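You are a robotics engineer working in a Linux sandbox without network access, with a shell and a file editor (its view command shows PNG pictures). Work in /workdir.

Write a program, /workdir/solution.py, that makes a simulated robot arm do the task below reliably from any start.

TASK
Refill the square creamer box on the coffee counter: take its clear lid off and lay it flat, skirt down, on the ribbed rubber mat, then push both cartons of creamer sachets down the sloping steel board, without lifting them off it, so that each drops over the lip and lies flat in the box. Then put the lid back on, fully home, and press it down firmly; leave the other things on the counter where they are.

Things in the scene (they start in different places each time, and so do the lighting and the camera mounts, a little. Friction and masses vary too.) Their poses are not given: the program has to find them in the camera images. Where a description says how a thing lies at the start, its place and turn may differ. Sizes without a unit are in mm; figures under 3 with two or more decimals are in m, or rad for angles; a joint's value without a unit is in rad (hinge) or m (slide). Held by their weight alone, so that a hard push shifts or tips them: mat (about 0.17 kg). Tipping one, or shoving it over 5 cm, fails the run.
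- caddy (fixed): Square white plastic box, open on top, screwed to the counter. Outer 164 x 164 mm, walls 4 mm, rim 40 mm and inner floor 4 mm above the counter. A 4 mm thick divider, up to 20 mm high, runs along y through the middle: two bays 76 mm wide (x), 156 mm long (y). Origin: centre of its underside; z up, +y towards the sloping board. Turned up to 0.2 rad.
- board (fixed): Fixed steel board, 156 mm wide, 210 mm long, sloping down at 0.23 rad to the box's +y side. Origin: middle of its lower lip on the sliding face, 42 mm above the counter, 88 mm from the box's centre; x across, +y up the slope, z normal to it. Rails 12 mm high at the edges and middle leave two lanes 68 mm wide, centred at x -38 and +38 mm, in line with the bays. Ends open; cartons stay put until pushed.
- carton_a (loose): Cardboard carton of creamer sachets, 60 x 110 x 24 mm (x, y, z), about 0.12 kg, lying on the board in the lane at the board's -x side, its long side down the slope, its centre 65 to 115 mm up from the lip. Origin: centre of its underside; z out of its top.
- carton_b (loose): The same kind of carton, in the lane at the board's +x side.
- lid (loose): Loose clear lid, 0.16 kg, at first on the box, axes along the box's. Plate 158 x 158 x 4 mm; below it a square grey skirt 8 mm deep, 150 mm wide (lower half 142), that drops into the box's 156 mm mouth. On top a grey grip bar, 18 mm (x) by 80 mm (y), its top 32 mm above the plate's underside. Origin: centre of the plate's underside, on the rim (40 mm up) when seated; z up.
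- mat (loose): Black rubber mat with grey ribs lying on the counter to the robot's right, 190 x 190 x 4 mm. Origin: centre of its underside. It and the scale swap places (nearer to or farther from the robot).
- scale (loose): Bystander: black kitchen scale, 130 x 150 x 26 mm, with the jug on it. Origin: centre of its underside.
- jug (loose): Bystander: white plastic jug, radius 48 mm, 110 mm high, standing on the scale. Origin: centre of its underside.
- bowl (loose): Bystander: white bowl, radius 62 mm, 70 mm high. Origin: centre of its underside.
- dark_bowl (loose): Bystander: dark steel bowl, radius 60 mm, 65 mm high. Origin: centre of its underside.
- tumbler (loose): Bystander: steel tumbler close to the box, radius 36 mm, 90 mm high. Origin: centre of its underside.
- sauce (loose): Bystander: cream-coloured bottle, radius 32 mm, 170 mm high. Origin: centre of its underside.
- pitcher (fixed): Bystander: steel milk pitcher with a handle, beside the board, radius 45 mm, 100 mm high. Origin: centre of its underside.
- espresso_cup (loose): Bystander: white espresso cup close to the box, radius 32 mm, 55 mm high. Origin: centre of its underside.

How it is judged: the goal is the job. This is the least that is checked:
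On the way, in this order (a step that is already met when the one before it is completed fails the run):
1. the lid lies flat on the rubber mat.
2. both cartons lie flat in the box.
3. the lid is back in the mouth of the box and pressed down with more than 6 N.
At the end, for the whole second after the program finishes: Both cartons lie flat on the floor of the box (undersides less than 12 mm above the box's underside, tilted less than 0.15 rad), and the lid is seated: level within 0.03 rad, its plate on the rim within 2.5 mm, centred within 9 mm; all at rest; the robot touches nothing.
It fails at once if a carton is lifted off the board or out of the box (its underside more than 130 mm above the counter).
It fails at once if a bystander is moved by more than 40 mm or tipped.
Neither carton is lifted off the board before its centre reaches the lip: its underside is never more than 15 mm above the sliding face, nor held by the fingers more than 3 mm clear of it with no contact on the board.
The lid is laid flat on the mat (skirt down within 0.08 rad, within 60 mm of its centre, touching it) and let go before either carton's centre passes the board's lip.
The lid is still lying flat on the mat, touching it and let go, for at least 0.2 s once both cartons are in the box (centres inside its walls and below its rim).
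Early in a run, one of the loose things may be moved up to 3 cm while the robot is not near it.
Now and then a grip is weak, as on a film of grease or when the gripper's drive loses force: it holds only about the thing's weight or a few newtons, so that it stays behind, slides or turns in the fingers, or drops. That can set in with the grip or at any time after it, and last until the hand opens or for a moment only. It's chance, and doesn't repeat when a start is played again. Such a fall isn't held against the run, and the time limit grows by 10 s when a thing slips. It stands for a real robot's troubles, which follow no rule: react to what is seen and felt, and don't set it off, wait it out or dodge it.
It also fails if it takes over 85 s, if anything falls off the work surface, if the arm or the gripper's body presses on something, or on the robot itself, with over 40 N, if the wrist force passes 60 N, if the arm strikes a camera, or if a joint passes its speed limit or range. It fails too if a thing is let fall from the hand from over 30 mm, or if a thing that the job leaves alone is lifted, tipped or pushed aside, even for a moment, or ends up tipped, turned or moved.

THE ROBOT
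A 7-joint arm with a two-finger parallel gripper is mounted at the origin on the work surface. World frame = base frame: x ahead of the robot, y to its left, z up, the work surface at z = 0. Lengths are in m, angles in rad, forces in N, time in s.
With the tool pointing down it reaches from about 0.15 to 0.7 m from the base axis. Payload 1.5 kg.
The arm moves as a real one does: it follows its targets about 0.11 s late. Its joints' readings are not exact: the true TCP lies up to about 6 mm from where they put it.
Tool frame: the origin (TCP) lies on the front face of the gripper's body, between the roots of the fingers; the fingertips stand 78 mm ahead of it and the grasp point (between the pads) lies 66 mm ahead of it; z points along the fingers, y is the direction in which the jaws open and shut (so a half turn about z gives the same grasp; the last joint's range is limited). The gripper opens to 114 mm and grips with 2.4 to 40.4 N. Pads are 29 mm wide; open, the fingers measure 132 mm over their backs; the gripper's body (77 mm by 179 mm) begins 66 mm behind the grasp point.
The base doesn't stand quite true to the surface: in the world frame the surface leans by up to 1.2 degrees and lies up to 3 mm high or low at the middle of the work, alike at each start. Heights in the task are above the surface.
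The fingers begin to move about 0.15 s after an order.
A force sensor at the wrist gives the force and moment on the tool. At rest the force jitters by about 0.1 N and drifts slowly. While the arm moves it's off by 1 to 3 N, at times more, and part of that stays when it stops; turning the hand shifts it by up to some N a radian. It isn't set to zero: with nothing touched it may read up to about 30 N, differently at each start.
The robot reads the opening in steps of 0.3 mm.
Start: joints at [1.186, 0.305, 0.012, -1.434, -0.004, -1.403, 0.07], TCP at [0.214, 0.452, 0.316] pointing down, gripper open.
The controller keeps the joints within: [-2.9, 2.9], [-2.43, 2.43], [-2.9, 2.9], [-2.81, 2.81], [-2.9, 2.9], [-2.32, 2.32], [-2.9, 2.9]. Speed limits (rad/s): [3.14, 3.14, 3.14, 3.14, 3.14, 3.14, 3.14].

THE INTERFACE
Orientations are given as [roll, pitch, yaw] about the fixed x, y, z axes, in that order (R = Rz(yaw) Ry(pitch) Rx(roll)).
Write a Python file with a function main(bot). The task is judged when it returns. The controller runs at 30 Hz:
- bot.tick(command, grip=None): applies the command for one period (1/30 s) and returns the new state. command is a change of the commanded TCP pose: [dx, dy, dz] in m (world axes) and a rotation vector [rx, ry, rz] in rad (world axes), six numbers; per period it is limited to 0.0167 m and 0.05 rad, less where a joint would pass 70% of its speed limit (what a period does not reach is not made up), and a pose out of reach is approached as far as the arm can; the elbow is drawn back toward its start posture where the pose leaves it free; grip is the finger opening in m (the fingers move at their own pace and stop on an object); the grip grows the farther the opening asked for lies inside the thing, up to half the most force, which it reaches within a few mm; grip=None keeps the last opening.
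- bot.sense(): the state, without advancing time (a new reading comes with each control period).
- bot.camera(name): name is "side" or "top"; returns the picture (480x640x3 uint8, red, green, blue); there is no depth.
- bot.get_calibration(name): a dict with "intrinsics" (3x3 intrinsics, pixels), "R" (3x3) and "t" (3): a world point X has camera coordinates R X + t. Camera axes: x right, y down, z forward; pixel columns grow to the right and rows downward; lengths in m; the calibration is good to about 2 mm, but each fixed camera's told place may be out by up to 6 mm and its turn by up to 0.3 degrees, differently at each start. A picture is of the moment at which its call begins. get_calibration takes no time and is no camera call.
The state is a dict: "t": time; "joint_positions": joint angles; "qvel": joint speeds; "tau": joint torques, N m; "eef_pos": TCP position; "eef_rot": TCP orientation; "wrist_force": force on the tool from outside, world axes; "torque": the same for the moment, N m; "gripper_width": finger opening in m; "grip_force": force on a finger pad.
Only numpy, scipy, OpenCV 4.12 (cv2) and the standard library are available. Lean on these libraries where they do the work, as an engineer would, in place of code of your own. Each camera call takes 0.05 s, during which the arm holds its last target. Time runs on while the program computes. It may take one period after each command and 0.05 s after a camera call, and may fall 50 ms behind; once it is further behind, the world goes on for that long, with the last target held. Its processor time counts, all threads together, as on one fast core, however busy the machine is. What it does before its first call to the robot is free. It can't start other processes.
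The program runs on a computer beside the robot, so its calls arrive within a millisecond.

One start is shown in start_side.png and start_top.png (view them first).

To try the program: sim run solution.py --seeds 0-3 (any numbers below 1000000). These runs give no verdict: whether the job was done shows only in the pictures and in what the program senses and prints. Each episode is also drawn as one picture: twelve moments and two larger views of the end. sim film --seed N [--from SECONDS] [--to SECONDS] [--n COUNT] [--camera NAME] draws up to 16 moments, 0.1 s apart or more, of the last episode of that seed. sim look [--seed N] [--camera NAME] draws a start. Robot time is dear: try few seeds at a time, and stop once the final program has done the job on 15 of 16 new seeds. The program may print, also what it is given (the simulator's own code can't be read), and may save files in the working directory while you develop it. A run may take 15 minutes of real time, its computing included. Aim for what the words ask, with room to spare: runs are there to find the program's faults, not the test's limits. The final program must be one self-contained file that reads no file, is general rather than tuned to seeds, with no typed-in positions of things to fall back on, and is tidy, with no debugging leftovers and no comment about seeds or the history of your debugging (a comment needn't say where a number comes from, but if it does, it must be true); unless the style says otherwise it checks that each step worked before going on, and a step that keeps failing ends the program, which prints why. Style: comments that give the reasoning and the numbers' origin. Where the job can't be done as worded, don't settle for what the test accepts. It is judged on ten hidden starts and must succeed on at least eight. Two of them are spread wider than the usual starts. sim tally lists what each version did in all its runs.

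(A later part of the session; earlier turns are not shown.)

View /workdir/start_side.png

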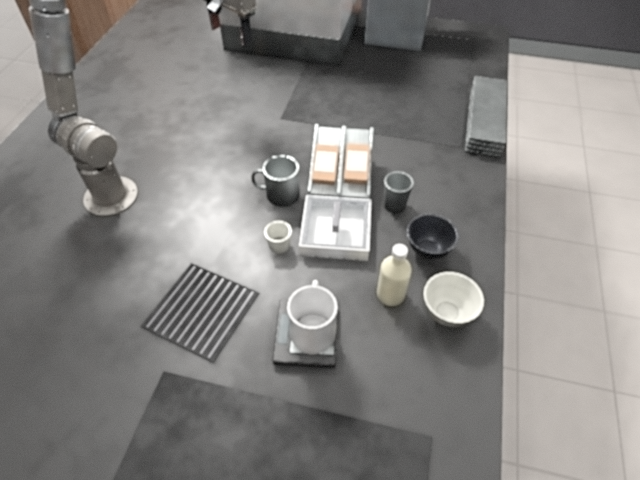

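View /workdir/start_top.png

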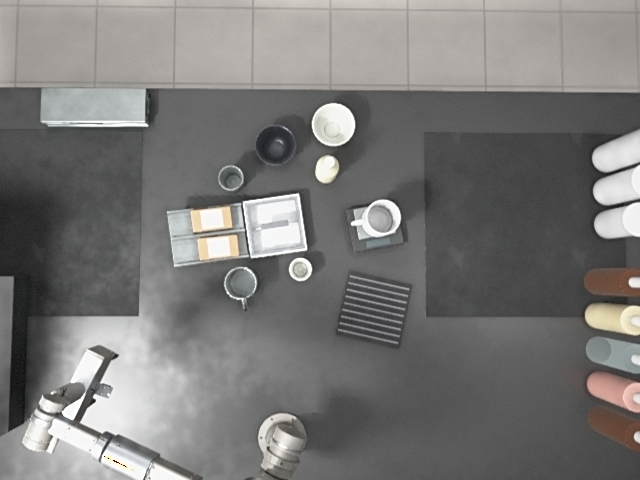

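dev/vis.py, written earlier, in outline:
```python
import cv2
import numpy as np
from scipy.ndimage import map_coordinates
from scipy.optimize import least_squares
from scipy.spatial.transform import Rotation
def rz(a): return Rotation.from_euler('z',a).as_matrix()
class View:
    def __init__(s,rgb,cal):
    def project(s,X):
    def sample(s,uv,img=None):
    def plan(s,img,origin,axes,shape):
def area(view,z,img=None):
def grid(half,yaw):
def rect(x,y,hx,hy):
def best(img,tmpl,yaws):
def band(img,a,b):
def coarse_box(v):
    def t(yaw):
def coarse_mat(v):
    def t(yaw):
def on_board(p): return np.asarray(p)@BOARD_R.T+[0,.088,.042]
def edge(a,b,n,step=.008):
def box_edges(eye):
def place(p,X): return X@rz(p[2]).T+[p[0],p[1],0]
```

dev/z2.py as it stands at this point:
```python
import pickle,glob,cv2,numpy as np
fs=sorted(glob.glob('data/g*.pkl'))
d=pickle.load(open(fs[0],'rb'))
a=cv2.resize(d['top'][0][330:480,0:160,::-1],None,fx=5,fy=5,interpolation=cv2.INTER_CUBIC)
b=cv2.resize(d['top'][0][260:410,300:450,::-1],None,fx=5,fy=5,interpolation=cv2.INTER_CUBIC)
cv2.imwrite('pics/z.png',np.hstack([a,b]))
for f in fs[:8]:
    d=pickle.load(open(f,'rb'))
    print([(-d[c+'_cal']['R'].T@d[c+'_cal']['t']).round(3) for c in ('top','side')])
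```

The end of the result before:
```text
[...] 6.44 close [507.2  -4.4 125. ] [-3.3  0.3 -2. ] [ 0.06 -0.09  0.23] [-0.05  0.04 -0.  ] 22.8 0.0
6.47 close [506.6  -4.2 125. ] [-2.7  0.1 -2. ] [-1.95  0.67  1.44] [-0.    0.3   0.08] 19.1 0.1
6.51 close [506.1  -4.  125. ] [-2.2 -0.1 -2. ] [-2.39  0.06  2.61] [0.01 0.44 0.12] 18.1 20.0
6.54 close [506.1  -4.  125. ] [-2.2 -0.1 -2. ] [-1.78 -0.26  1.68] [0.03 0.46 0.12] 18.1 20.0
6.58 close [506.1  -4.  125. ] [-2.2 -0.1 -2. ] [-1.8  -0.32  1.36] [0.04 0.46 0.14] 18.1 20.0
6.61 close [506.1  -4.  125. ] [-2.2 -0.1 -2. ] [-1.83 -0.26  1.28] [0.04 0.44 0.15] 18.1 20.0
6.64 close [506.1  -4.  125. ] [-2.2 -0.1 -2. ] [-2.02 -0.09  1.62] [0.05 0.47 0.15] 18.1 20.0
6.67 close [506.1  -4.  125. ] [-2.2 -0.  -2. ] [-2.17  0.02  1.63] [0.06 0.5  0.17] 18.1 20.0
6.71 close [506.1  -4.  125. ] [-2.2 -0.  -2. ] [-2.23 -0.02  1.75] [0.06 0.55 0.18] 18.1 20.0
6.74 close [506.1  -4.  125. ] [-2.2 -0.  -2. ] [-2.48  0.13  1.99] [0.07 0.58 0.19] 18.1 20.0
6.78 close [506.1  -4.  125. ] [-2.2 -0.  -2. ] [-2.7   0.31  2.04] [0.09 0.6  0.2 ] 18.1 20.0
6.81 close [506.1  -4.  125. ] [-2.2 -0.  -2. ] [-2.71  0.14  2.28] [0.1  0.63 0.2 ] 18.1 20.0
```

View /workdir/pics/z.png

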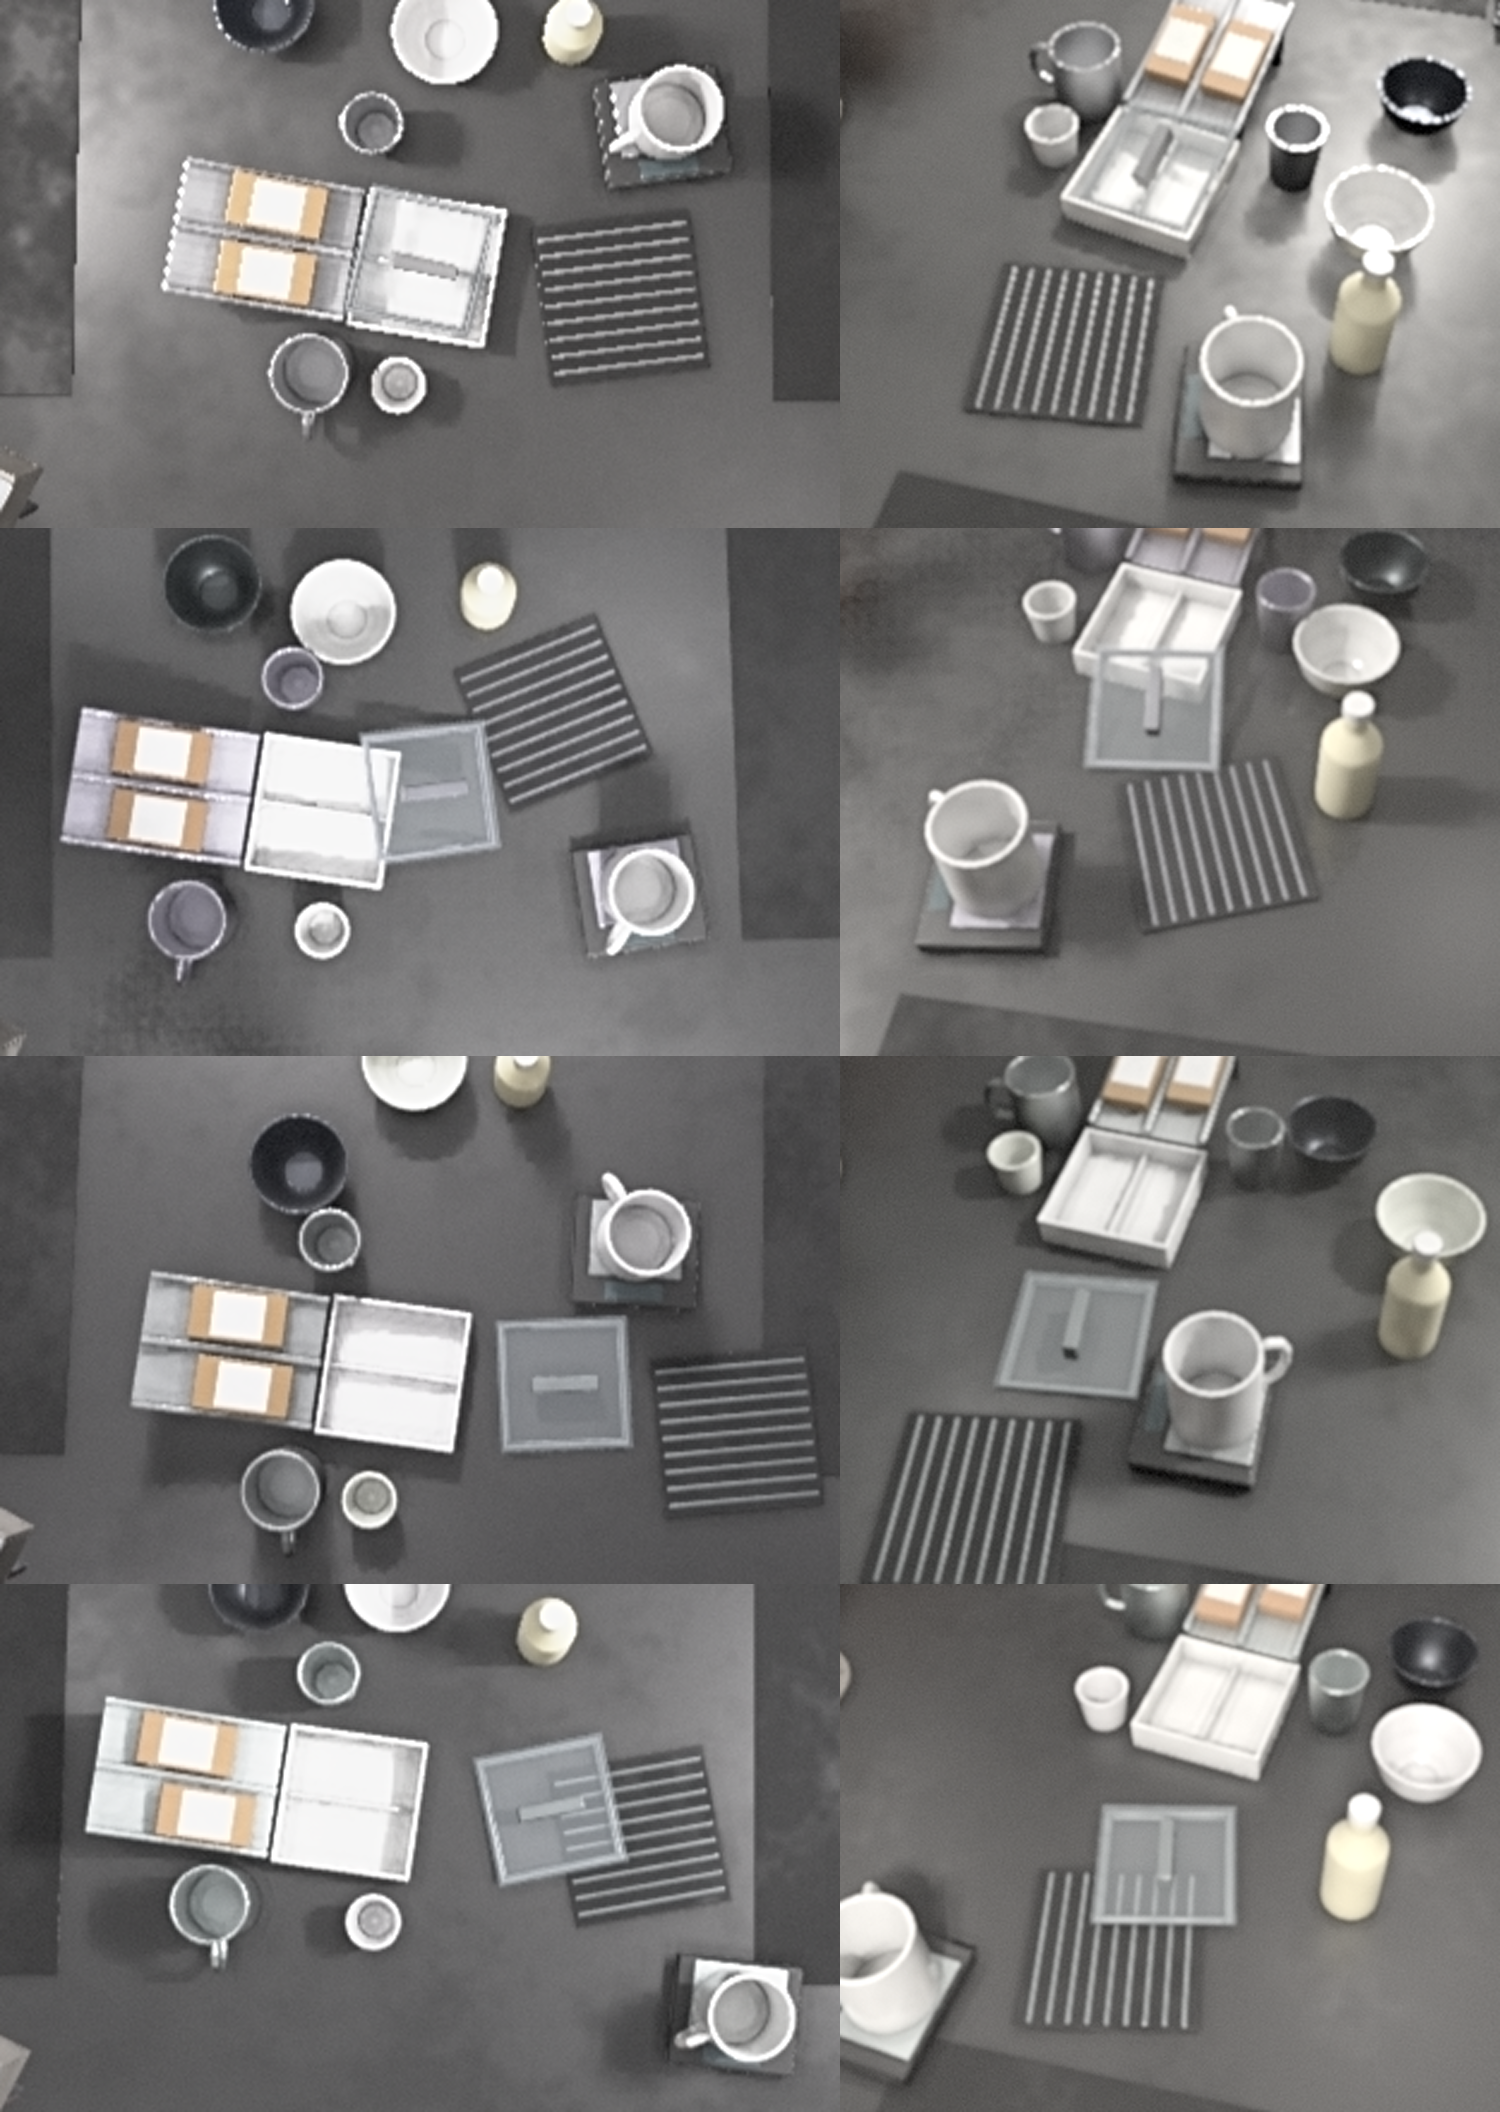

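```bash
cd /workdir; cat > dev/t4.py <<'E'
import sys,pickle,glob,time
sys.path.insert(0,'dev')
from vis import *
np.set_printoptions(precision=3,suppress=True,linewidth=250)
rows=[]
for n,k,c,z in (('d02','end',(.455,-.215,.05),.008),('e1','end',(.335,-.335,-.13),.012),('e1','start',(.4463,.0752,-.087),.04),('d00','end',(.51,0,-.1),.04)):
    d=pickle.load(open(f'data/{n}.pkl','rb')); r=[]
    for cam in ('top','side'):
        v=View(d['pics'][k][cam],d['cal'][cam]); R=rz(c[2])
        im=v.plan(v.rgb,np.r_[c[:2],z]-R@[.12,.12,0],.0005*R.T[:2],(480,480)); r.append(im)
        if cam=='top': print(n,im[:,220:260].mean((1,2))[::4].astype(int)); print(im[140:180].mean((0,2))[::4].astype(int)); print(im[240,240],im[10,10],im[160,240])
    rows.append(np.vstack(r))
cv2.imwrite('pics/z.png',np.hstack(rows)[...,::-1])
E
python3 dev/t4.py
```

View /workdir/pics/z.png

```text
d02 [ 89  89  90  90  90  90  90  90  90  90  91  90  89  88  87  84  82  82  91 110 133 154 171 165 159 149 132 128 128 130 130 131 130 131 129 127 124 123 123 123 123 123 123 123 123 122 120 120 120 122 120 119 120 126 137 151 160 162 163 163 167 167
 162 140 130 129 130 131 131 133 134 135 136 136 136 136 136 136 137 135 136 136 137 136 136 135 134 133 130 128 131 137 152 163 169 168 140 110  84  65  55  52  52  54  57  60  67  77  93  96  96  94  95  95  95  95  95  96  94  94]
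[ 87  85  86  87  88  86  87  89  90  89  88  89  89  89  89  89  90  90  87  77  69  65  72  78  82  85  86  86  85  85  86  85  84  84  83  88 105 128 141 158 168 158 148 137 126 127 128 129 129 129 127 125 124 123 122 123 123 123 123 123 124 124
 123 123 124 123 123 123 123 123 124 123 123 123 123 123 123 123 124 124 123 123 124 124 124 124 123 123 123 123 123 125 128 132 134 135 134 135 135 134 134 133 133 132 132 132 133 132 131 136 153 165 169 159 137 111  85  88  89  91]
[167 171 174] [76 76 77] [121 123 127]
e1 [ 98  98  98  98  99  98  98  98  97  96  95  95  94  93  91  88  85  79  73  66  67  85 110 136 153 167 166 157 147 135 128 127 128 129 135 145 154 151 137 130 128 128 128 129 135 146 157 152 137 129 127 127 127 127 132 140 148 149 152 157 158 159
 159 156 146 133 128 131 127 126 125 125 126 128 136 149 157 150 136 130 130 130 130 133 142 156 164 155 138 131 130 130 129 129 135 146 161 169 168 155 128  99  74  72  93 120 133 114  84  72  71  71  71  75  83  93  98 101 102 103]
[ 93  92  91  89  88  86  85  83  80  74  64  59  66  74  84  87  85  82  80  78  76  75  81 105 131 138 153 168 165 158 154 140 134 134 135 135 135 135 136 136 136 136 137 137 137 137 137 136 135 135 134 135 137 137 136 136 137 136 136 136 137 137
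 137 136 137 137 137 136 136 137 138 138 137 137 138 139 138 138 139 139 139 139 139 140 140 140 139 140 140 139 138 138 138 138 136 134 135 143 156 165 168 158 135 102  72  69  76  82  86  87  90  93  94  95  96  96  96  96  96  96]
[154 157 162] [89 89 90] [123 128 133]
e1 [195 197 200 205 208 201 178 137  90  67  64  68  72  76  77  75  76  85 129 187 233 233 214 190 177 171 176 194 211 219 219 218 219 223 232 239 243 244 244 244 244 244 244 244 245 245 245 245 245 245 245 245 246 247 247 237 215 197 193 192 192 191
 185 178 175 190 206 209 212 217 225 233 238 240 242 243 244 245 246 246 246 246 246 246 246 246 245 245 245 246 246 247 246 239 216 198 193 206 227 247 254 232 164  87  65  65  70  77  87  96 100 107 111 112 112 113 113 113 113 113]
[106 106 103 100  95  89  84  81  79  77  75  73  70  68  65  60  60  85 155 229 253 243 215 192 185 194 221 242 246 245 245 244 243 243 244 245 245 245 245 245 245 245 245 245 245 245 245 244 244 244 244 244 244 244 244 244 244 244 244 244 244 244
 243 243 243 243 243 243 244 244 244 244 244 244 244 244 244 243 241 239 236 233 229 224 219 213 208 203 200 198 197 193 187 180 175 176 185 202 224 241 240 172  88  72 133 203 227 228 226 223 212 186 173 165 159 156 153 150 144 137]
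[189 193 198] [101 101 102] [244 245 245]
d00 [216 199 171 136 104  96  95  95  94  94  94  93  91  85  85 113 182 235 249 237 217 208 201 185 173 171 184 213 234 244 246 247 246 245 245 245 245 246 246 246 247 247 247 246 246 246 246 246 247 247 248 250 247 227 190 178 180 183 185 183 178 174
 185 214 235 246 247 246 245 245 244 244 244 244 245 245 245 245 245 245 245 245 244 244 244 243 241 240 240 239 240 240 235 223 197 185 188 195 190 166 123 100  98  99 100 103 104 105 105 105 104 103 102 102 101  98  95  90  86  83]
[ 81  77  76  76  76  76  76  74  73  72  72  71  69  66  62  66 102 183 242 231 177 154 162 173 172 163 160 173 178 167 183 211 233 244 247 247 246 245 245 245 245 246 246 246 246 246 246 246 246 246 246 246 246 246 246 246 246 246 246 246 246 246
 246 246 246 246 246 246 246 246 246 245 244 242 240 239 238 236 232 226 221 218 216 214 212 211 207 203 200 198 198 198 200 198 192 183 181 170 159 175 193 177 153 175 211 222 222 216 195 178 171 171 172 167 162 157 153 149 145 142]
[181 179 179] [105 103 103] [247 247 247]
```

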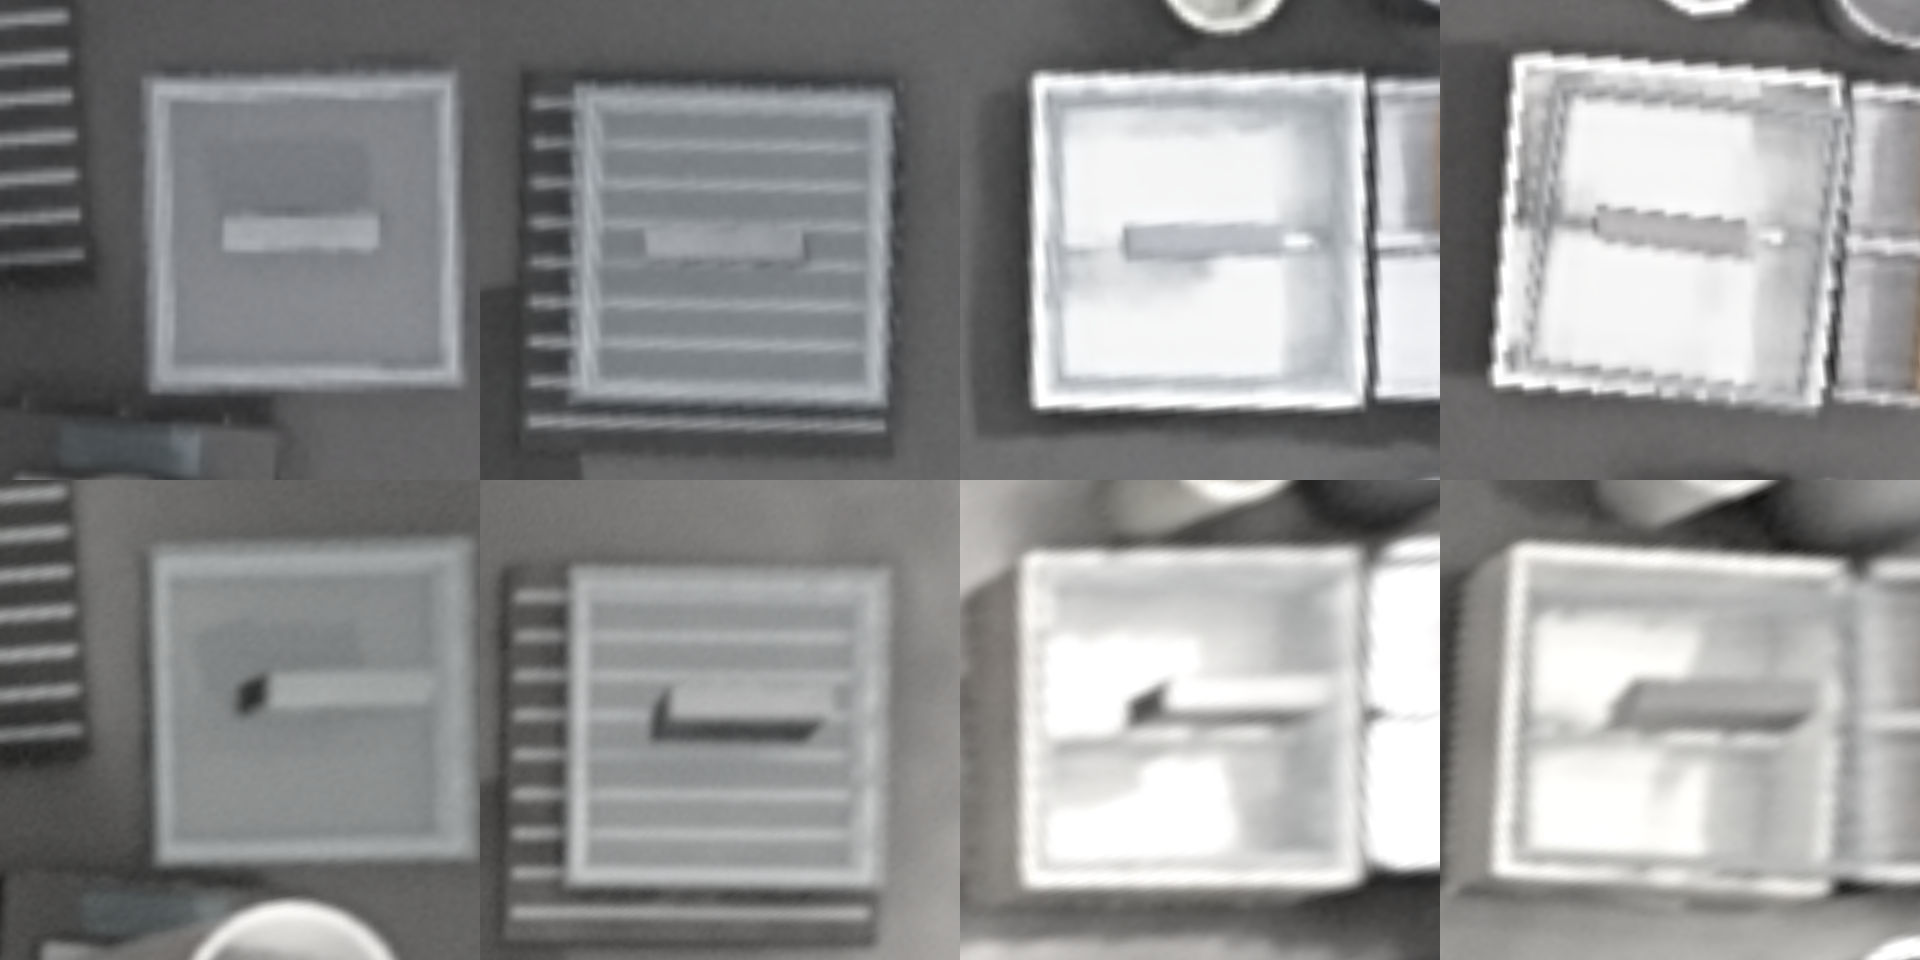

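```bash
cd /workdir; cat > dev/p1.py <<'E'
"""Refill the creamer box: lid onto the mat, both cartons down the board, lid back on.

The two fixed cameras place things only to about 1 cm in the arm's frame, while the lid has
3 mm of play in the box. So the pictures say where to go, and touch gives the last millimetres.
Units are m, rad, N and s. Sizes come from the task's description unless a comment says otherwise.
"""
from collections import deque, namedtuple

import cv2
import numpy as np
from scipy.optimize import differential_evolution, least_squares
from scipy.spatial.transform import Rotation

cv2.setNumThreads(1)  # processor time is summed over threads, so more of them gain nothing

EX, EY, UP = np.eye(3)

BOX_HALF, RIM = 0.082, 0.040
SLOPE = 0.23
LIP = np.array([0.0, 0.088, 0.042])  # the board's origin in the box's frame
LANES = (-0.038, 0.038)
CARTON_HALF = 0.055
CARTON_TOP = 0.028  # of a carton flat in the box: floor 4 mm + carton 24 mm
MAT_TOP = 0.004
LID_HALF, PLATE, SKIRT = 0.079, 0.004, 0.008
BAR_WIDTH, BAR_TOP = 0.018, 0.032
PLAY = 0.003  # of the 150 mm skirt in the 156 mm mouth, each way
FINGER = 0.078  # from the TCP to the fingertips
PAD_HALF = 0.0145

# Open vessels as (rim radius, rim height above the counter), the easiest to recognise first.
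VESSELS = {"jug": (0.048, 0.136), "bowl": (0.062, 0.070), "dark_bowl": (0.060, 0.065),
           "espresso_cup": (0.032, 0.055), "tumbler": (0.036, 0.090), "pitcher": (0.045, 0.100)}
SAUCE = (0.032, 0.170)
HANDLE = 0.035  # how far the jug's and the pitcher's handles stand out, judged from the pictures


class Failure(Exception):
    """A step that cannot be completed; the message says why."""


class Pose(namedtuple("Pose", "pos rot")):
    """A rigid pose: position and scipy Rotation."""

    @classmethod
    def flat(cls, x, y, yaw, z=0.0):
        return cls(np.array([x, y, z]), Rotation.from_euler("z", yaw))

    @property
    def yaw(self):
        x, y, _ = self.rot.apply(EX)
        return np.arctan2(y, x)

    @property
    def tilt(self):
        return np.arccos(min(1.0, self.rot.apply(UP)[2]))

    def world(self, points):
        return np.asarray(points) @ self.rot.as_matrix().T + self.pos

    def local(self, points):
        return (np.asarray(points) - self.pos) @ self.rot.as_matrix()


def wrap(angle, period):
    """The equivalent of `angle` nearest to zero."""
    return (angle + period / 2) % period - period / 2


def on_board(points):
    """Board coordinates to box coordinates."""
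    return Pose(LIP, Rotation.from_euler("x", SLOPE)).world(points)


# ------------------------------------------------------------------------------------ vision

CELL = 0.003  # grid of the plan views: about one pixel of the top camera
WORKSPACE = np.array([[-0.03, -0.69], [1.05, 0.69]])  # the arm's reach plus room for templates


class View:
    """A picture with the projection that belongs to it."""

    def __init__(self, rgb, projection):
        self.rgb = rgb.astype(np.float32)
        self.grey = cv2.cvtColor(self.rgb, cv2.COLOR_RGB2GRAY)
        self.P = projection
        self.eye = -np.linalg.solve(projection[:, :3], projection[:, 3])

    def project(self, points):
        h = points @ self.P[:, :3].T + self.P[:, 3]
        return h[..., :2] / h[..., 2:]

    def plan(self, image, z, area):
        """`image` seen from straight above, true at height z; rows run along x, columns along y."""
        to_world = np.array([[0, CELL, area[0, 0]], [CELL, 0, area[0, 1]], [0, 0, z], [0, 0, 1]])
        rows, cols = np.round((area[1] - area[0]) / CELL).astype(int)
        return cv2.warpPerspective(image, self.P @ to_world, (cols, rows),
                                   flags=cv2.INTER_LINEAR | cv2.WARP_INVERSE_MAP,
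                                   borderMode=cv2.BORDER_REPLICATE)


def sample(image, pixels):
    """Bilinear values of `image` at an (m, n, 2) array of pixels."""
    return cv2.remap(image, pixels.astype(np.float32), None, cv2.INTER_LINEAR,
                     borderMode=cv2.BORDER_REPLICATE)


def around(point, half):
    return np.array([point[:2] - half, point[:2] + half])


def grid(half, yaw=0.0):
    """Object coordinates of the cells of a square template, for an object turned by `yaw`."""
    steps = np.arange(-int(half / CELL), int(half / CELL) + 1) * CELL
    x, y = np.meshgrid(steps, steps, indexing="ij")
    return np.cos(yaw) * x + np.sin(yaw) * y, np.cos(yaw) * y - np.sin(yaw) * x


def rectangle(x, y, half_x, half_y):
    return (np.clip((half_x - abs(x)) / CELL + 0.5, 0, 1)
            * np.clip((half_y - abs(y)) / CELL + 0.5, 0, 1))


def band_pass(image, fine, coarse):
    image = image.astype(np.float32)
    return cv2.GaussianBlur(image, (0, 0), fine) - cv2.GaussianBlur(image, (0, 0), coarse)


def peak(scores, area):
    """The best score of a plan view and its place."""
    _, score, _, (col, row) = cv2.minMaxLoc(scores)
    return score, area[0] + CELL * np.array([row, col])


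def match(plan, area, shape, half, yaws, band):
    """Best (score, x, y, yaw) of a bright `shape` in a plan view, one entry per yaw, best first.

    The band-pass removes shading and tanh caps the contrast at about 10 grey levels, so the
    score (1 at most) tells how much of the pattern is there, whatever the lighting.
    """
    detail = np.tanh(band_pass(plan, *band) / 10)
    found = []
    for yaw in yaws:
        template = band_pass(shape(*grid(half, yaw)), *band)
        score, xy = peak(cv2.filter2D(detail, -1, template / abs(template).sum(),
                                      borderType=cv2.BORDER_CONSTANT), area)
        found.append((score, *xy, yaw))
    return sorted(found, reverse=True)


def box_outline(eye):
    """Points, tangents and outward normals of the silhouette of box and board seen from `eye`."""
    edges = []
    for normal in (EX, -EX, -EY):
        # A wall that faces the camera ends at the counter, any other at the rim.
        middle = BOX_HALF * normal + (0 if eye @ normal > BOX_HALF else RIM) * UP
        along = 0.07 * np.cross(UP, normal)
        edges.append((middle - along, middle + along, normal))
    for side in (1, -1):
        if side * eye[0] < 0.12:  # from farther out the rail's flank would hide its edge
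            rail = on_board([[side * 0.078, 0.01, 0.012], [side * 0.078, 0.2, 0.012]])
            edges.append((*rail, side * EX))
    edges.append((*on_board([[-0.065, 0.21, 0], [0.065, 0.21, 0]]), EY))
    rows = [(p, (b - a) / np.linalg.norm(b - a), n) for a, b, n in edges
            for p in np.linspace(a, b, 20)]
    return np.array(rows).transpose(1, 0, 2)


def fit_box(view, guess, reaches):
    """Refine the box's (x, y, yaw) on its bright-to-dark outline, looking `reaches` pixels around.

    Also returns the share of the outline that agrees with the result.
    """
    for reach in reaches:
        pose = Pose.flat(*guess)
        points, tangents, normals = box_outline(pose.local(view.eye))
        pixels = view.project(pose.world(points))
        along = view.project(pose.world(points + 1e-3 * tangents)) - pixels
        outward = view.project(pose.world(points + 1e-3 * normals)) - pixels
        across = along[:, ::-1] * [1, -1] / np.linalg.norm(along, axis=1, keepdims=True)
        across *= np.sign(np.sum(across * outward, axis=1, keepdims=True))
        offsets = np.arange(-reach, reach + 0.01, 0.125)
        line = pixels[:, None] + offsets[:, None] * across[:, None]
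        half_step = 0.7 * across[:, None]
        drop = sample(view.grey, line - half_step) - sample(view.grey, line + half_step)
        edge = pixels + offsets[drop.argmax(axis=1), None] * across
        weight = np.clip(drop.max(axis=1) / 30, 0, 1)

        def residuals(p):
            return weight * np.sum((view.project(Pose.flat(*p).world(points)) - edge) * across, 1)

        fit = least_squares(residuals, guess, loss="cauchy", f_scale=0.5, x_scale=[1, 1, 10])
        guess = fit.x
    return guess, np.mean((abs(fit.fun) < 0.8) & (weight > 0.5))


def rim_scores(view, radius, height, area):
    """For each place, how well the edges around it follow a circle (1: all the way round)."""
    plan = cv2.GaussianBlur(view.plan(view.grey, height, area), (0, 0), 0.8)
    gradient = (cv2.Sobel(plan, -1, 0, 1) + 1j * cv2.Sobel(plan, -1, 1, 0)) / 8
    # Squaring doubles the angle, so light-to-dark and dark-to-light edges count alike.
    edges = gradient ** 2 / (abs(gradient) ** 2 + 16)
    x, y = grid(radius + 0.01)
    ring = np.exp(-((np.hypot(x, y) - radius + 0.001) / CELL) ** 2)
    ring = ring / ring.sum() * np.exp(2j * np.arctan2(y, x))
    return sum(cv2.filter2D(part(edges).astype(np.float32), -1, part(ring))
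               for part in (np.real, np.imag))


def balanced(view):
    """The picture with the lamp's tint taken out; most of what it shows is grey counter."""
    tint = np.median((view.rgb / (view.grey[..., None] + 1))[::8, ::8], axis=(0, 1))
    return view.rgb / tint


def sauce_scores(view, area):
    """How cream-coloured (yellowish, yet not orange) each place is at half the bottle's height."""
    red, green, blue = cv2.split(view.plan(balanced(view), SAUCE[1] / 2, area))
    cream = np.minimum(red, green) - blue - 2 * abs(red - green)
    return cv2.blur(np.clip(cream / 20, 0, 1), (15, 15))


def lid_probes():
    """Triples of points on the lid: one on its opaque grey parts and one to either side of it.

    From above the skirt shows as a line 72 mm from the centre (measured in the pictures).
    """
    skirt = [[(0.072 + d) * n + s * np.cross(UP, n) - 0.001 * UP for d in (0, -0.010, 0.010)]
             for n in (EX, EY, -EX, -EY) for s in np.linspace(-0.06, 0.06, 13)]
    bar = [[(side * x, y, BAR_TOP) for x in (0.004, 0.014, 0.014)]
           for side in (1, -1) for y in np.linspace(-0.034, 0.034, 9)]
    bar += [[(x, side * y, BAR_TOP) for y in (0.035, 0.045, 0.045)]
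            for side in (1, -1) for x in (-0.005, 0, 0.005)]
    return np.array(skirt + bar)


class Eyes:
    """Finds things in the two cameras. Positions are in a frame that the box ties together."""

    def __init__(self, bot):
        self.bot = bot
        self.projections = {}
        for name in ("top", "side"):
            c = bot.get_calibration(name)
            self.projections[name] = np.asarray(c["intrinsics"]) @ np.c_[c["R"], c["t"]]
        self.look()
        self.box = self.register_on_box()
        self.look()
        bar = self.box.world([[[0, y, RIM + BAR_TOP] for y in np.linspace(-0.03, 0.03, 13)]])
        self.lid_grey = np.median(sample(self.top.grey, self.top.project(bar)))
        self.things = {}

    def look(self):
        self.top, self.side = (View(self.bot.camera(name), projection)
                               for name, projection in self.projections.items())

    def register_on_box(self):
        """Find the box, and shift both cameras so that they agree on its place.

        Their errors are independent and of like size, so the mean of the two is taken.
        """
        def box_and_board(x, y):
            return rectangle(x, y, BOX_HALF, BOX_HALF) + rectangle(x, y - 0.193, 0.080, 0.105)

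        plan = self.top.plan(self.top.grey, RIM, WORKSPACE)
        yaws = np.arange(-0.44, 0.45, 0.04)  # twice the stated turn
        score, *guess = match(plan, WORKSPACE, box_and_board, 0.33, yaws, (1, 4))[0]
        top, top_share = fit_box(self.top, guess, (5, 2.5, 2))
        if score < 0.35 or top_share < 0.5:
            raise Failure("the box is not to be seen in the top camera")
        side, side_share = fit_box(self.side, top, (8, 4, 2, 2))
        if side_share < 0.35 or np.linalg.norm(side[:2] - top[:2]) > 0.03:
            side = top
        middle = (top[:2] + side[:2]) / 2
        for projection, seen in zip(self.projections.values(), (top, side)):
            projection[:, 3] += projection[:, :2] @ (seen[:2] - middle)
        return Pose.flat(*middle, top[2])

    def find_mat(self, last=None):
        """The mat, by its nine ribs (20 mm apart and 176 mm long in the pictures), or None."""
        def ribs(x, y):
            return sum(rectangle(x - 0.02 * k, y, 0.002, 0.088) for k in range(-4, 5))

        if last is None:
            area, yaws = WORKSPACE, np.arange(0, np.pi, 0.06)
        else:
            area, yaws = around(last.pos, 0.18), last.yaw + np.arange(-0.3, 0.31, 0.03)
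        plan = self.top.plan(self.top.grey, MAT_TOP, area)
        score, *pose = match(plan, area, ribs, 0.135, yaws, (0.7, 3))[0]
        return Pose.flat(*pose) if score > 0.45 else None

    def survey(self):
        """Find the bystanders, or follow them if known, as name: (place, radius, height).

        A rim falls on one place in both plan views only when they are made at its own height.
        """
        for name, (radius, height) in {**VESSELS, "sauce": SAUCE}.items():
            area = around(self.things[name][0], 0.12) if name in self.things else WORKSPACE
            top, side = (sauce_scores(view, area) if name == "sauce"
                         else rim_scores(view, radius, height, area)
                         for view in (self.top, self.side))
            scores = np.minimum(top, cv2.dilate(side, np.ones((5, 5))))  # 6 mm of disagreement
            places = area[0] + CELL * np.moveaxis(np.indices(scores.shape), 0, -1)
            for other, (place, _, _) in self.things.items():
                distance = np.linalg.norm(places - place, axis=-1)
                scores[distance > 0.045 if other == name else distance < 0.05] = 0
            score, place = peak(scores, area)
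            if score > 0.5:
                self.things[name] = (place, radius + HANDLE * (name in ("jug", "pitcher")), height)

    def find_carton(self, lane):
        """How far up the board the middle of this lane's carton is, or None if the lane is empty."""
        along = np.arange(-0.06, 0.27, 0.001)
        points = [[(lane + x, y, 0.024) for y in along] for x in np.linspace(-0.02, 0.02, 9)]
        orange = self.orange(self.box.world(on_board(points)))
        # The top is orange for about 25 mm at each end, with a white label between.
        offset = abs(np.arange(-0.07, 0.0705, 0.001))
        ends = (offset > 0.031) & (offset < CARTON_HALF)
        scores = np.convolve(orange, ends / ends.sum() - ~ends / (~ends).sum(), "same")
        scores[along < -0.02] = 0
        return along[scores.argmax()] if scores.max() > 0.55 else None

    def carton_in_bay(self, lane):
        """Whether both orange ends of a carton (about 50 mm together) show inside this bay."""
        points = [[(lane + x, y, CARTON_TOP) for y in np.arange(-0.08, 0.082, 0.001)]
                  for x in np.linspace(-0.015, 0.015, 7)]
        return self.orange(self.box.world(points)).sum() > 35

    def orange(self, points):
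        """For each column of `points`, the share that has the cartons' colour in the top view."""
        red, _, blue = cv2.split(sample(balanced(self.top), self.top.project(points)))
        return np.mean(red - blue > 0.12 * red + 5, axis=0)

    def find_lid(self, near, within):
        """The lid's full pose, lying skirt down within `within` of `near`, or None.

        The plate is clear, but skirt and bar have one grey whatever lies beneath, so the
        pictures are turned into closeness to that grey, in which both are bright lines.
        """
        def skirt_and_bar(x, y):
            return (rectangle(x, y, 0.076, 0.076) - rectangle(x, y, 0.068, 0.068)
                    + rectangle(x, y, 0.009, 0.04))

        views = (self.top, self.side)
        likeness = [-abs(cv2.GaussianBlur(v.grey, (0, 0), 0.5) - float(self.lid_grey)) for v in views]
        probes = lid_probes()
        on_bar = probes[:, 0, 2] > 0

        def pose_of(p):
            # Height is varied along the top camera's ray, which keeps the parameters independent.
            x, y, z, roll, pitch, yaw = p
            eye = self.top.eye
            xy = eye[:2] + (np.stack([x, y], -1) - eye[:2]) * ((eye[2] - z) / (eye[2] - RIM))[..., None]
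            return Pose(np.concatenate([xy, z[..., None]], -1),
                        Rotation.from_euler("xyz", np.stack([roll, pitch, yaw], -1)))

        def cost(p):
            pos, rot = pose_of(p.reshape(6, -1))
            points = probes.reshape(-1, 3) @ rot.as_matrix().transpose(0, 2, 1) + pos[:, None]
            total = 0
            for view, image, weight in zip(views, likeness, (0.65, 0.35)):
                value = sample(image, view.project(points)).reshape(len(pos), -1, 3)
                line = np.tanh((value[..., :1] - value[..., 1:]) / 25)
                line = (line.min(axis=2) + line.mean(axis=2)) / 2
                total -= weight * (0.65 * line[:, ~on_bar].mean(1) + 0.35 * line[:, on_bar].mean(1))
            return total

        area = around(near, within + 0.11)
        plan = self.top.plan(likeness[0], RIM, area)
        guesses = []
        for _, *guess in match(plan, area, skirt_and_bar, 0.125, np.arange(0, np.pi, 0.05), (0.8, 3)):
            if all(np.hypot(*np.subtract(guess, g)[:2]) > 0.012
                   or abs(wrap(guess[2] - g[2], np.pi)) > 0.2 for g in guesses):
                guesses.append(guess)
        fits = [differential_evolution(
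            cost, [(x - 0.012, x + 0.012), (y - 0.012, y + 0.012), (0, 0.11), (-0.6, 0.6),
                   (-0.6, 0.6), (yaw - 0.15, yaw + 0.15)],
            popsize=12, maxiter=50, tol=0.005, polish=False, vectorized=True, updating="deferred",
            rng=0) for x, y, yaw in guesses[:3]]
        best = min(fits, key=lambda fit: fit.fun)
        self.dbg = [round(-f.fun, 2) for f in fits]
        return pose_of(best.x[:, None].T[0].reshape(6, ))  if best.fun < -0.2 else None
E
sed -i 's/pose_of(best.x\[:, None\].T\[0\].reshape(6, ))  if/pose_of(best.x) if/' dev/p1.py
cat > dev/t5.py <<'E'
import sys,pickle,glob,time
sys.path.insert(0,'dev')
from p1 import *
np.set_printoptions(precision=3,suppress=True,linewidth=250)
class B:
    def __init__(s,pics,cal): s.pics=pics; s.cal=cal
    def camera(s,n): return s.pics[n]
    def get_calibration(s,n): return s.cal[n]
def draw(e,l):
    out=[]
    for v in (e.top,e.side):
        im=cv2.resize(v.rgb.astype('uint8'),None,fx=3,fy=3,interpolation=cv2.INTER_CUBIC)
        for pts in ([[.079,.079,0],[.079,-.079,0],[-.079,-.079,0],[-.079,.079,0]],[[.009,.04,.032],[.009,-.04,.032],[-.009,-.04,.032],[-.009,.04,.032]]):
            cv2.polylines(im,[((v.project(l.world(pts))+.5)*3-.5).round().astype(int)],True,(255,0,0))
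        c=(v.project(l.pos)*3).astype(int); out.append(cv2.getRectSubPix(im,(300,300),tuple(map(float,c))))
    return np.vstack(out)
if __name__=='__main__':
  ims=[]
  for f in sorted(glob.glob('data/g*.pkl')):
    d=pickle.load(open(f,'rb')); t=time.process_time()
    e=Eyes(B({c:d[c][0] for c in('top','side')},{c:d[c+'_cal'] for c in('top','side')})); m=e.find_mat(); e.survey(); t1=time.process_time()
    l=e.find_lid(e.box.pos,.15)
    print(f[5:8],len(e.things),[e.find_carton(x) for x in LANES],[e.carton_in_bay(x) for x in LANES],e.lid_grey.round(),e.dbg,l and ((e.box.local(l.pos)*1000).round(1),round(l.tilt,3),round(wrap(l.yaw-e.box.yaw,np.pi),3)),round(t1-t,2),round(time.process_time()-t1,2))
    im=e.top.rgb.astype('uint8')
    for i,(k,(xy,r,h)) in enumerate(e.things.items()):
        a=np.linspace(0,6.3,30); uv=e.top.project(np.c_[xy[0]+r*np.cos(a),xy[1]+r*np.sin(a),h+0*a])
        cv2.polylines(im,[uv.round().astype(int)],True,[(255,0,0),(0,255,0),(0,0,255),(255,255,0),(255,0,255),(0,255,255),(255,128,0)][i])
    ims.append(im[80:380,140:460])
  cv2.imwrite('pics/z.png',np.vstack([np.hstack(ims[i:i+5]) for i in range(0,20,5)])[...,::-1])
  ims=[]
  for n in ('d00','d01','d02','d03','e1'):
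    d=pickle.load(open(f'data/{n}.pkl','rb')); b=B(d['pics']['start'],d['cal']); e=Eyes(b); m=e.find_mat(); b.pics=d['pics']['end']; e.look()
    l=e.find_lid((e.box.pos+m.pos)/2,.3); print(n,e.dbg,l.pos,l.tilt,e.find_mat(m).pos,[e.find_carton(x) for x in LANES],[e.carton_in_bay(x) for x in LANES]); ims.append(draw(e,l))
  cv2.imwrite('pics/z2.png',np.hstack(ims)[...,::-1])
E
OMP_NUM_THREADS=1 python3 dev/t5.py | sed 's/np.float64//g;s/np.float32//g;s/np\.//g'
```

View /workdir/pics/z.png

View /workdir/pics/z2.png

```text
g00 6 [(0.10300000000000015), (0.08500000000000013)] [False_, False_] 192.0 [(0.63), (0.39), (0.55)] (array([ 0.1,  1.2, 13.6]), (0.086), (0.001)) 1.09 0.41
g01 7 [(0.08900000000000013), (0.11200000000000015)] [False_, False_] 192.0 [(0.5), (0.36), (0.43)] (array([0.9, 3.5, 0.6]), (0.188), (0.021)) 1.06 0.44
g02 7 [(0.09800000000000014), (0.09900000000000014)] [False_, False_] 176.0 [(0.58), (0.37), (0.54)] (array([ 0.6, -2.6, 30.2]), (0.106), (-0.012)) 1.03 0.55
g03 6 [(0.10400000000000015), (0.11100000000000015)] [False_, False_] 183.0 [(0.69), (0.4), (0.36)] (array([ 0.3,  1.1, 36.8]), (0.023), (0.018)) 1.06 0.41
g04 7 [(0.11400000000000016), (0.09000000000000014)] [False_, False_] 186.0 [(0.66), (0.4), (0.59)] (array([2.5, 1.2, 2. ]), (0.081), (0.009)) 1.15 0.38
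g05 7 [(0.09500000000000014), (0.09700000000000014)] [False_, False_] 189.0 [(0.65), (0.44), (0.36)] (array([ 0.7,  2.6, 36. ]), (0.071), (0.014)) 1.02 0.41
g06 6 [(0.11400000000000016), (0.07600000000000012)] [False_, False_] 191.0 [(0.61), (0.39), (0.36)] (array([ 0.1,  1.8, 37.8]), (0.024), (0.005)) 1.35 0.52
g07 7 [(0.08800000000000013), (0.10400000000000015)] [False_, False_] 164.0 [(0.67), (0.38), (0.33)] (array([ 0.3, -1.8, 32.5]), (0.117), (0.005)) 0.97 0.38
g08 7 [(0.07500000000000012), (0.09500000000000014)] [False_, False_] 199.0 [(0.58), (0.35), (0.33)] (array([-1.2, -1.2, 43. ]), (0.027), (0.001)) 1.01 0.41
g09 6 [(0.08100000000000013), (0.09200000000000014)] [False_, False_] 194.0 [(0.7), (0.42), (0.65)] (array([ 0.7,  2.1, 28.8]), (0.032), (-0.014)) 1.04 0.39
g10 6 [(0.09800000000000014), (0.09000000000000014)] [False_, False_] 192.0 [(0.64), (0.38), (0.51)] (array([-0.5,  0.4, 10.5]), (0.078), (-0.004)) 1.01 0.64
g11 7 [(0.10600000000000015), (0.10000000000000014)] [False_, False_] 192.0 [(0.56), (0.39), (0.22)] (array([ 2.8,  2. , 10.2]), (0.052), (0.003)) 1.39 0.69
g12 6 [(0.07700000000000012), (0.11100000000000015)] [False_, False_] 168.0 [(0.78), (0.45), (0.3)] (array([ 0.5,  2.7, 34.3]), (0.027), (0.014)) 1.3 0.54
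g13 7 [(0.08500000000000013), (0.06900000000000012)] [False_, False_] 207.0 [(0.62), (0.39), (0.59)] (array([-2.1,  1.6, 29.4]), (0.076), (-0.002)) 1.3 0.53
g14 7 [(0.11200000000000015), (0.07700000000000012)] [False_, False_] 170.0 [(0.74), (0.5), (0.67)] (array([ 0.1,  0.7, 34.9]), (0.047), (0.003)) 1.15 0.39
g15 6 [(0.09900000000000014), (0.07300000000000012)] [False_, False_] 179.0 [(0.76), (0.47), (0.66)] (array([ 0.8,  1.7, 35.9]), (0.035), (-0.003)) 1.02 0.57
g16 7 [(0.11400000000000016), (0.09500000000000014)] [False_, False_] 193.0 [(0.49), (0.37), (0.42)] (array([ 0.9, -0.4, 25.8]), (0.067), (-0.023)) 1.11 0.44
g17 7 [(0.10200000000000015), (0.09800000000000014)] [False_, False_] 184.0 [(0.62), (0.38), (0.39)] (array([ 0.9,  1.6, 37.5]), (0.036), (0.003)) 0.98 0.49
g18 7 [(0.09600000000000014), (0.08800000000000013)] [False_, False_] 163.0 [(0.71), (0.71), (0.46)] (array([ 0.6,  2.5, 31.3]), (0.025), (0.001)) 1.28 0.38
g19 5 [(0.10900000000000015), (0.09800000000000014)] [False_, False_] 195.0 [(0.59), (0.36), (0.47)] (array([ 0.5,  1.3, 40. ]), (0.035), (0.016)) 0.96 0.39
d00 [(0.67), (0.4), (0.36)] [0.513 0.    0.043] 0.260604222722007 [ 0.471 -0.24   0.   ] [(0.09800000000000014), (0.09900000000000014)] [False_, False_]
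d01 [(0.74), (0.48), (0.26)] [ 0.53  -0.045  0.024] 0.27351592417362963 [ 0.624 -0.201  0.   ] [(0.10400000000000015), (0.11100000000000015)] [False_, False_]
d02 [(0.83), (0.53), (0.44)] [ 0.447 -0.181  0.003] 0.010608233654158961 [ 0.396 -0.396  0.   ] [(0.08600000000000013), (0.10500000000000015)] [False_, False_]
d03 [(0.39), (0.27), (0.51)] [0.574 0.228 0.061] 0.23833780789487088 [ 0.519 -0.276  0.   ] [(0.07700000000000012), (0.11100000000000015)] [False_, False_]
e1 [(0.85), (0.45), (0.26)] [ 0.336 -0.329  0.001] 0.012698226181146622 [ 0.345 -0.339  0.   ] [None, (0.11200000000000015)] [True_, False_]
```

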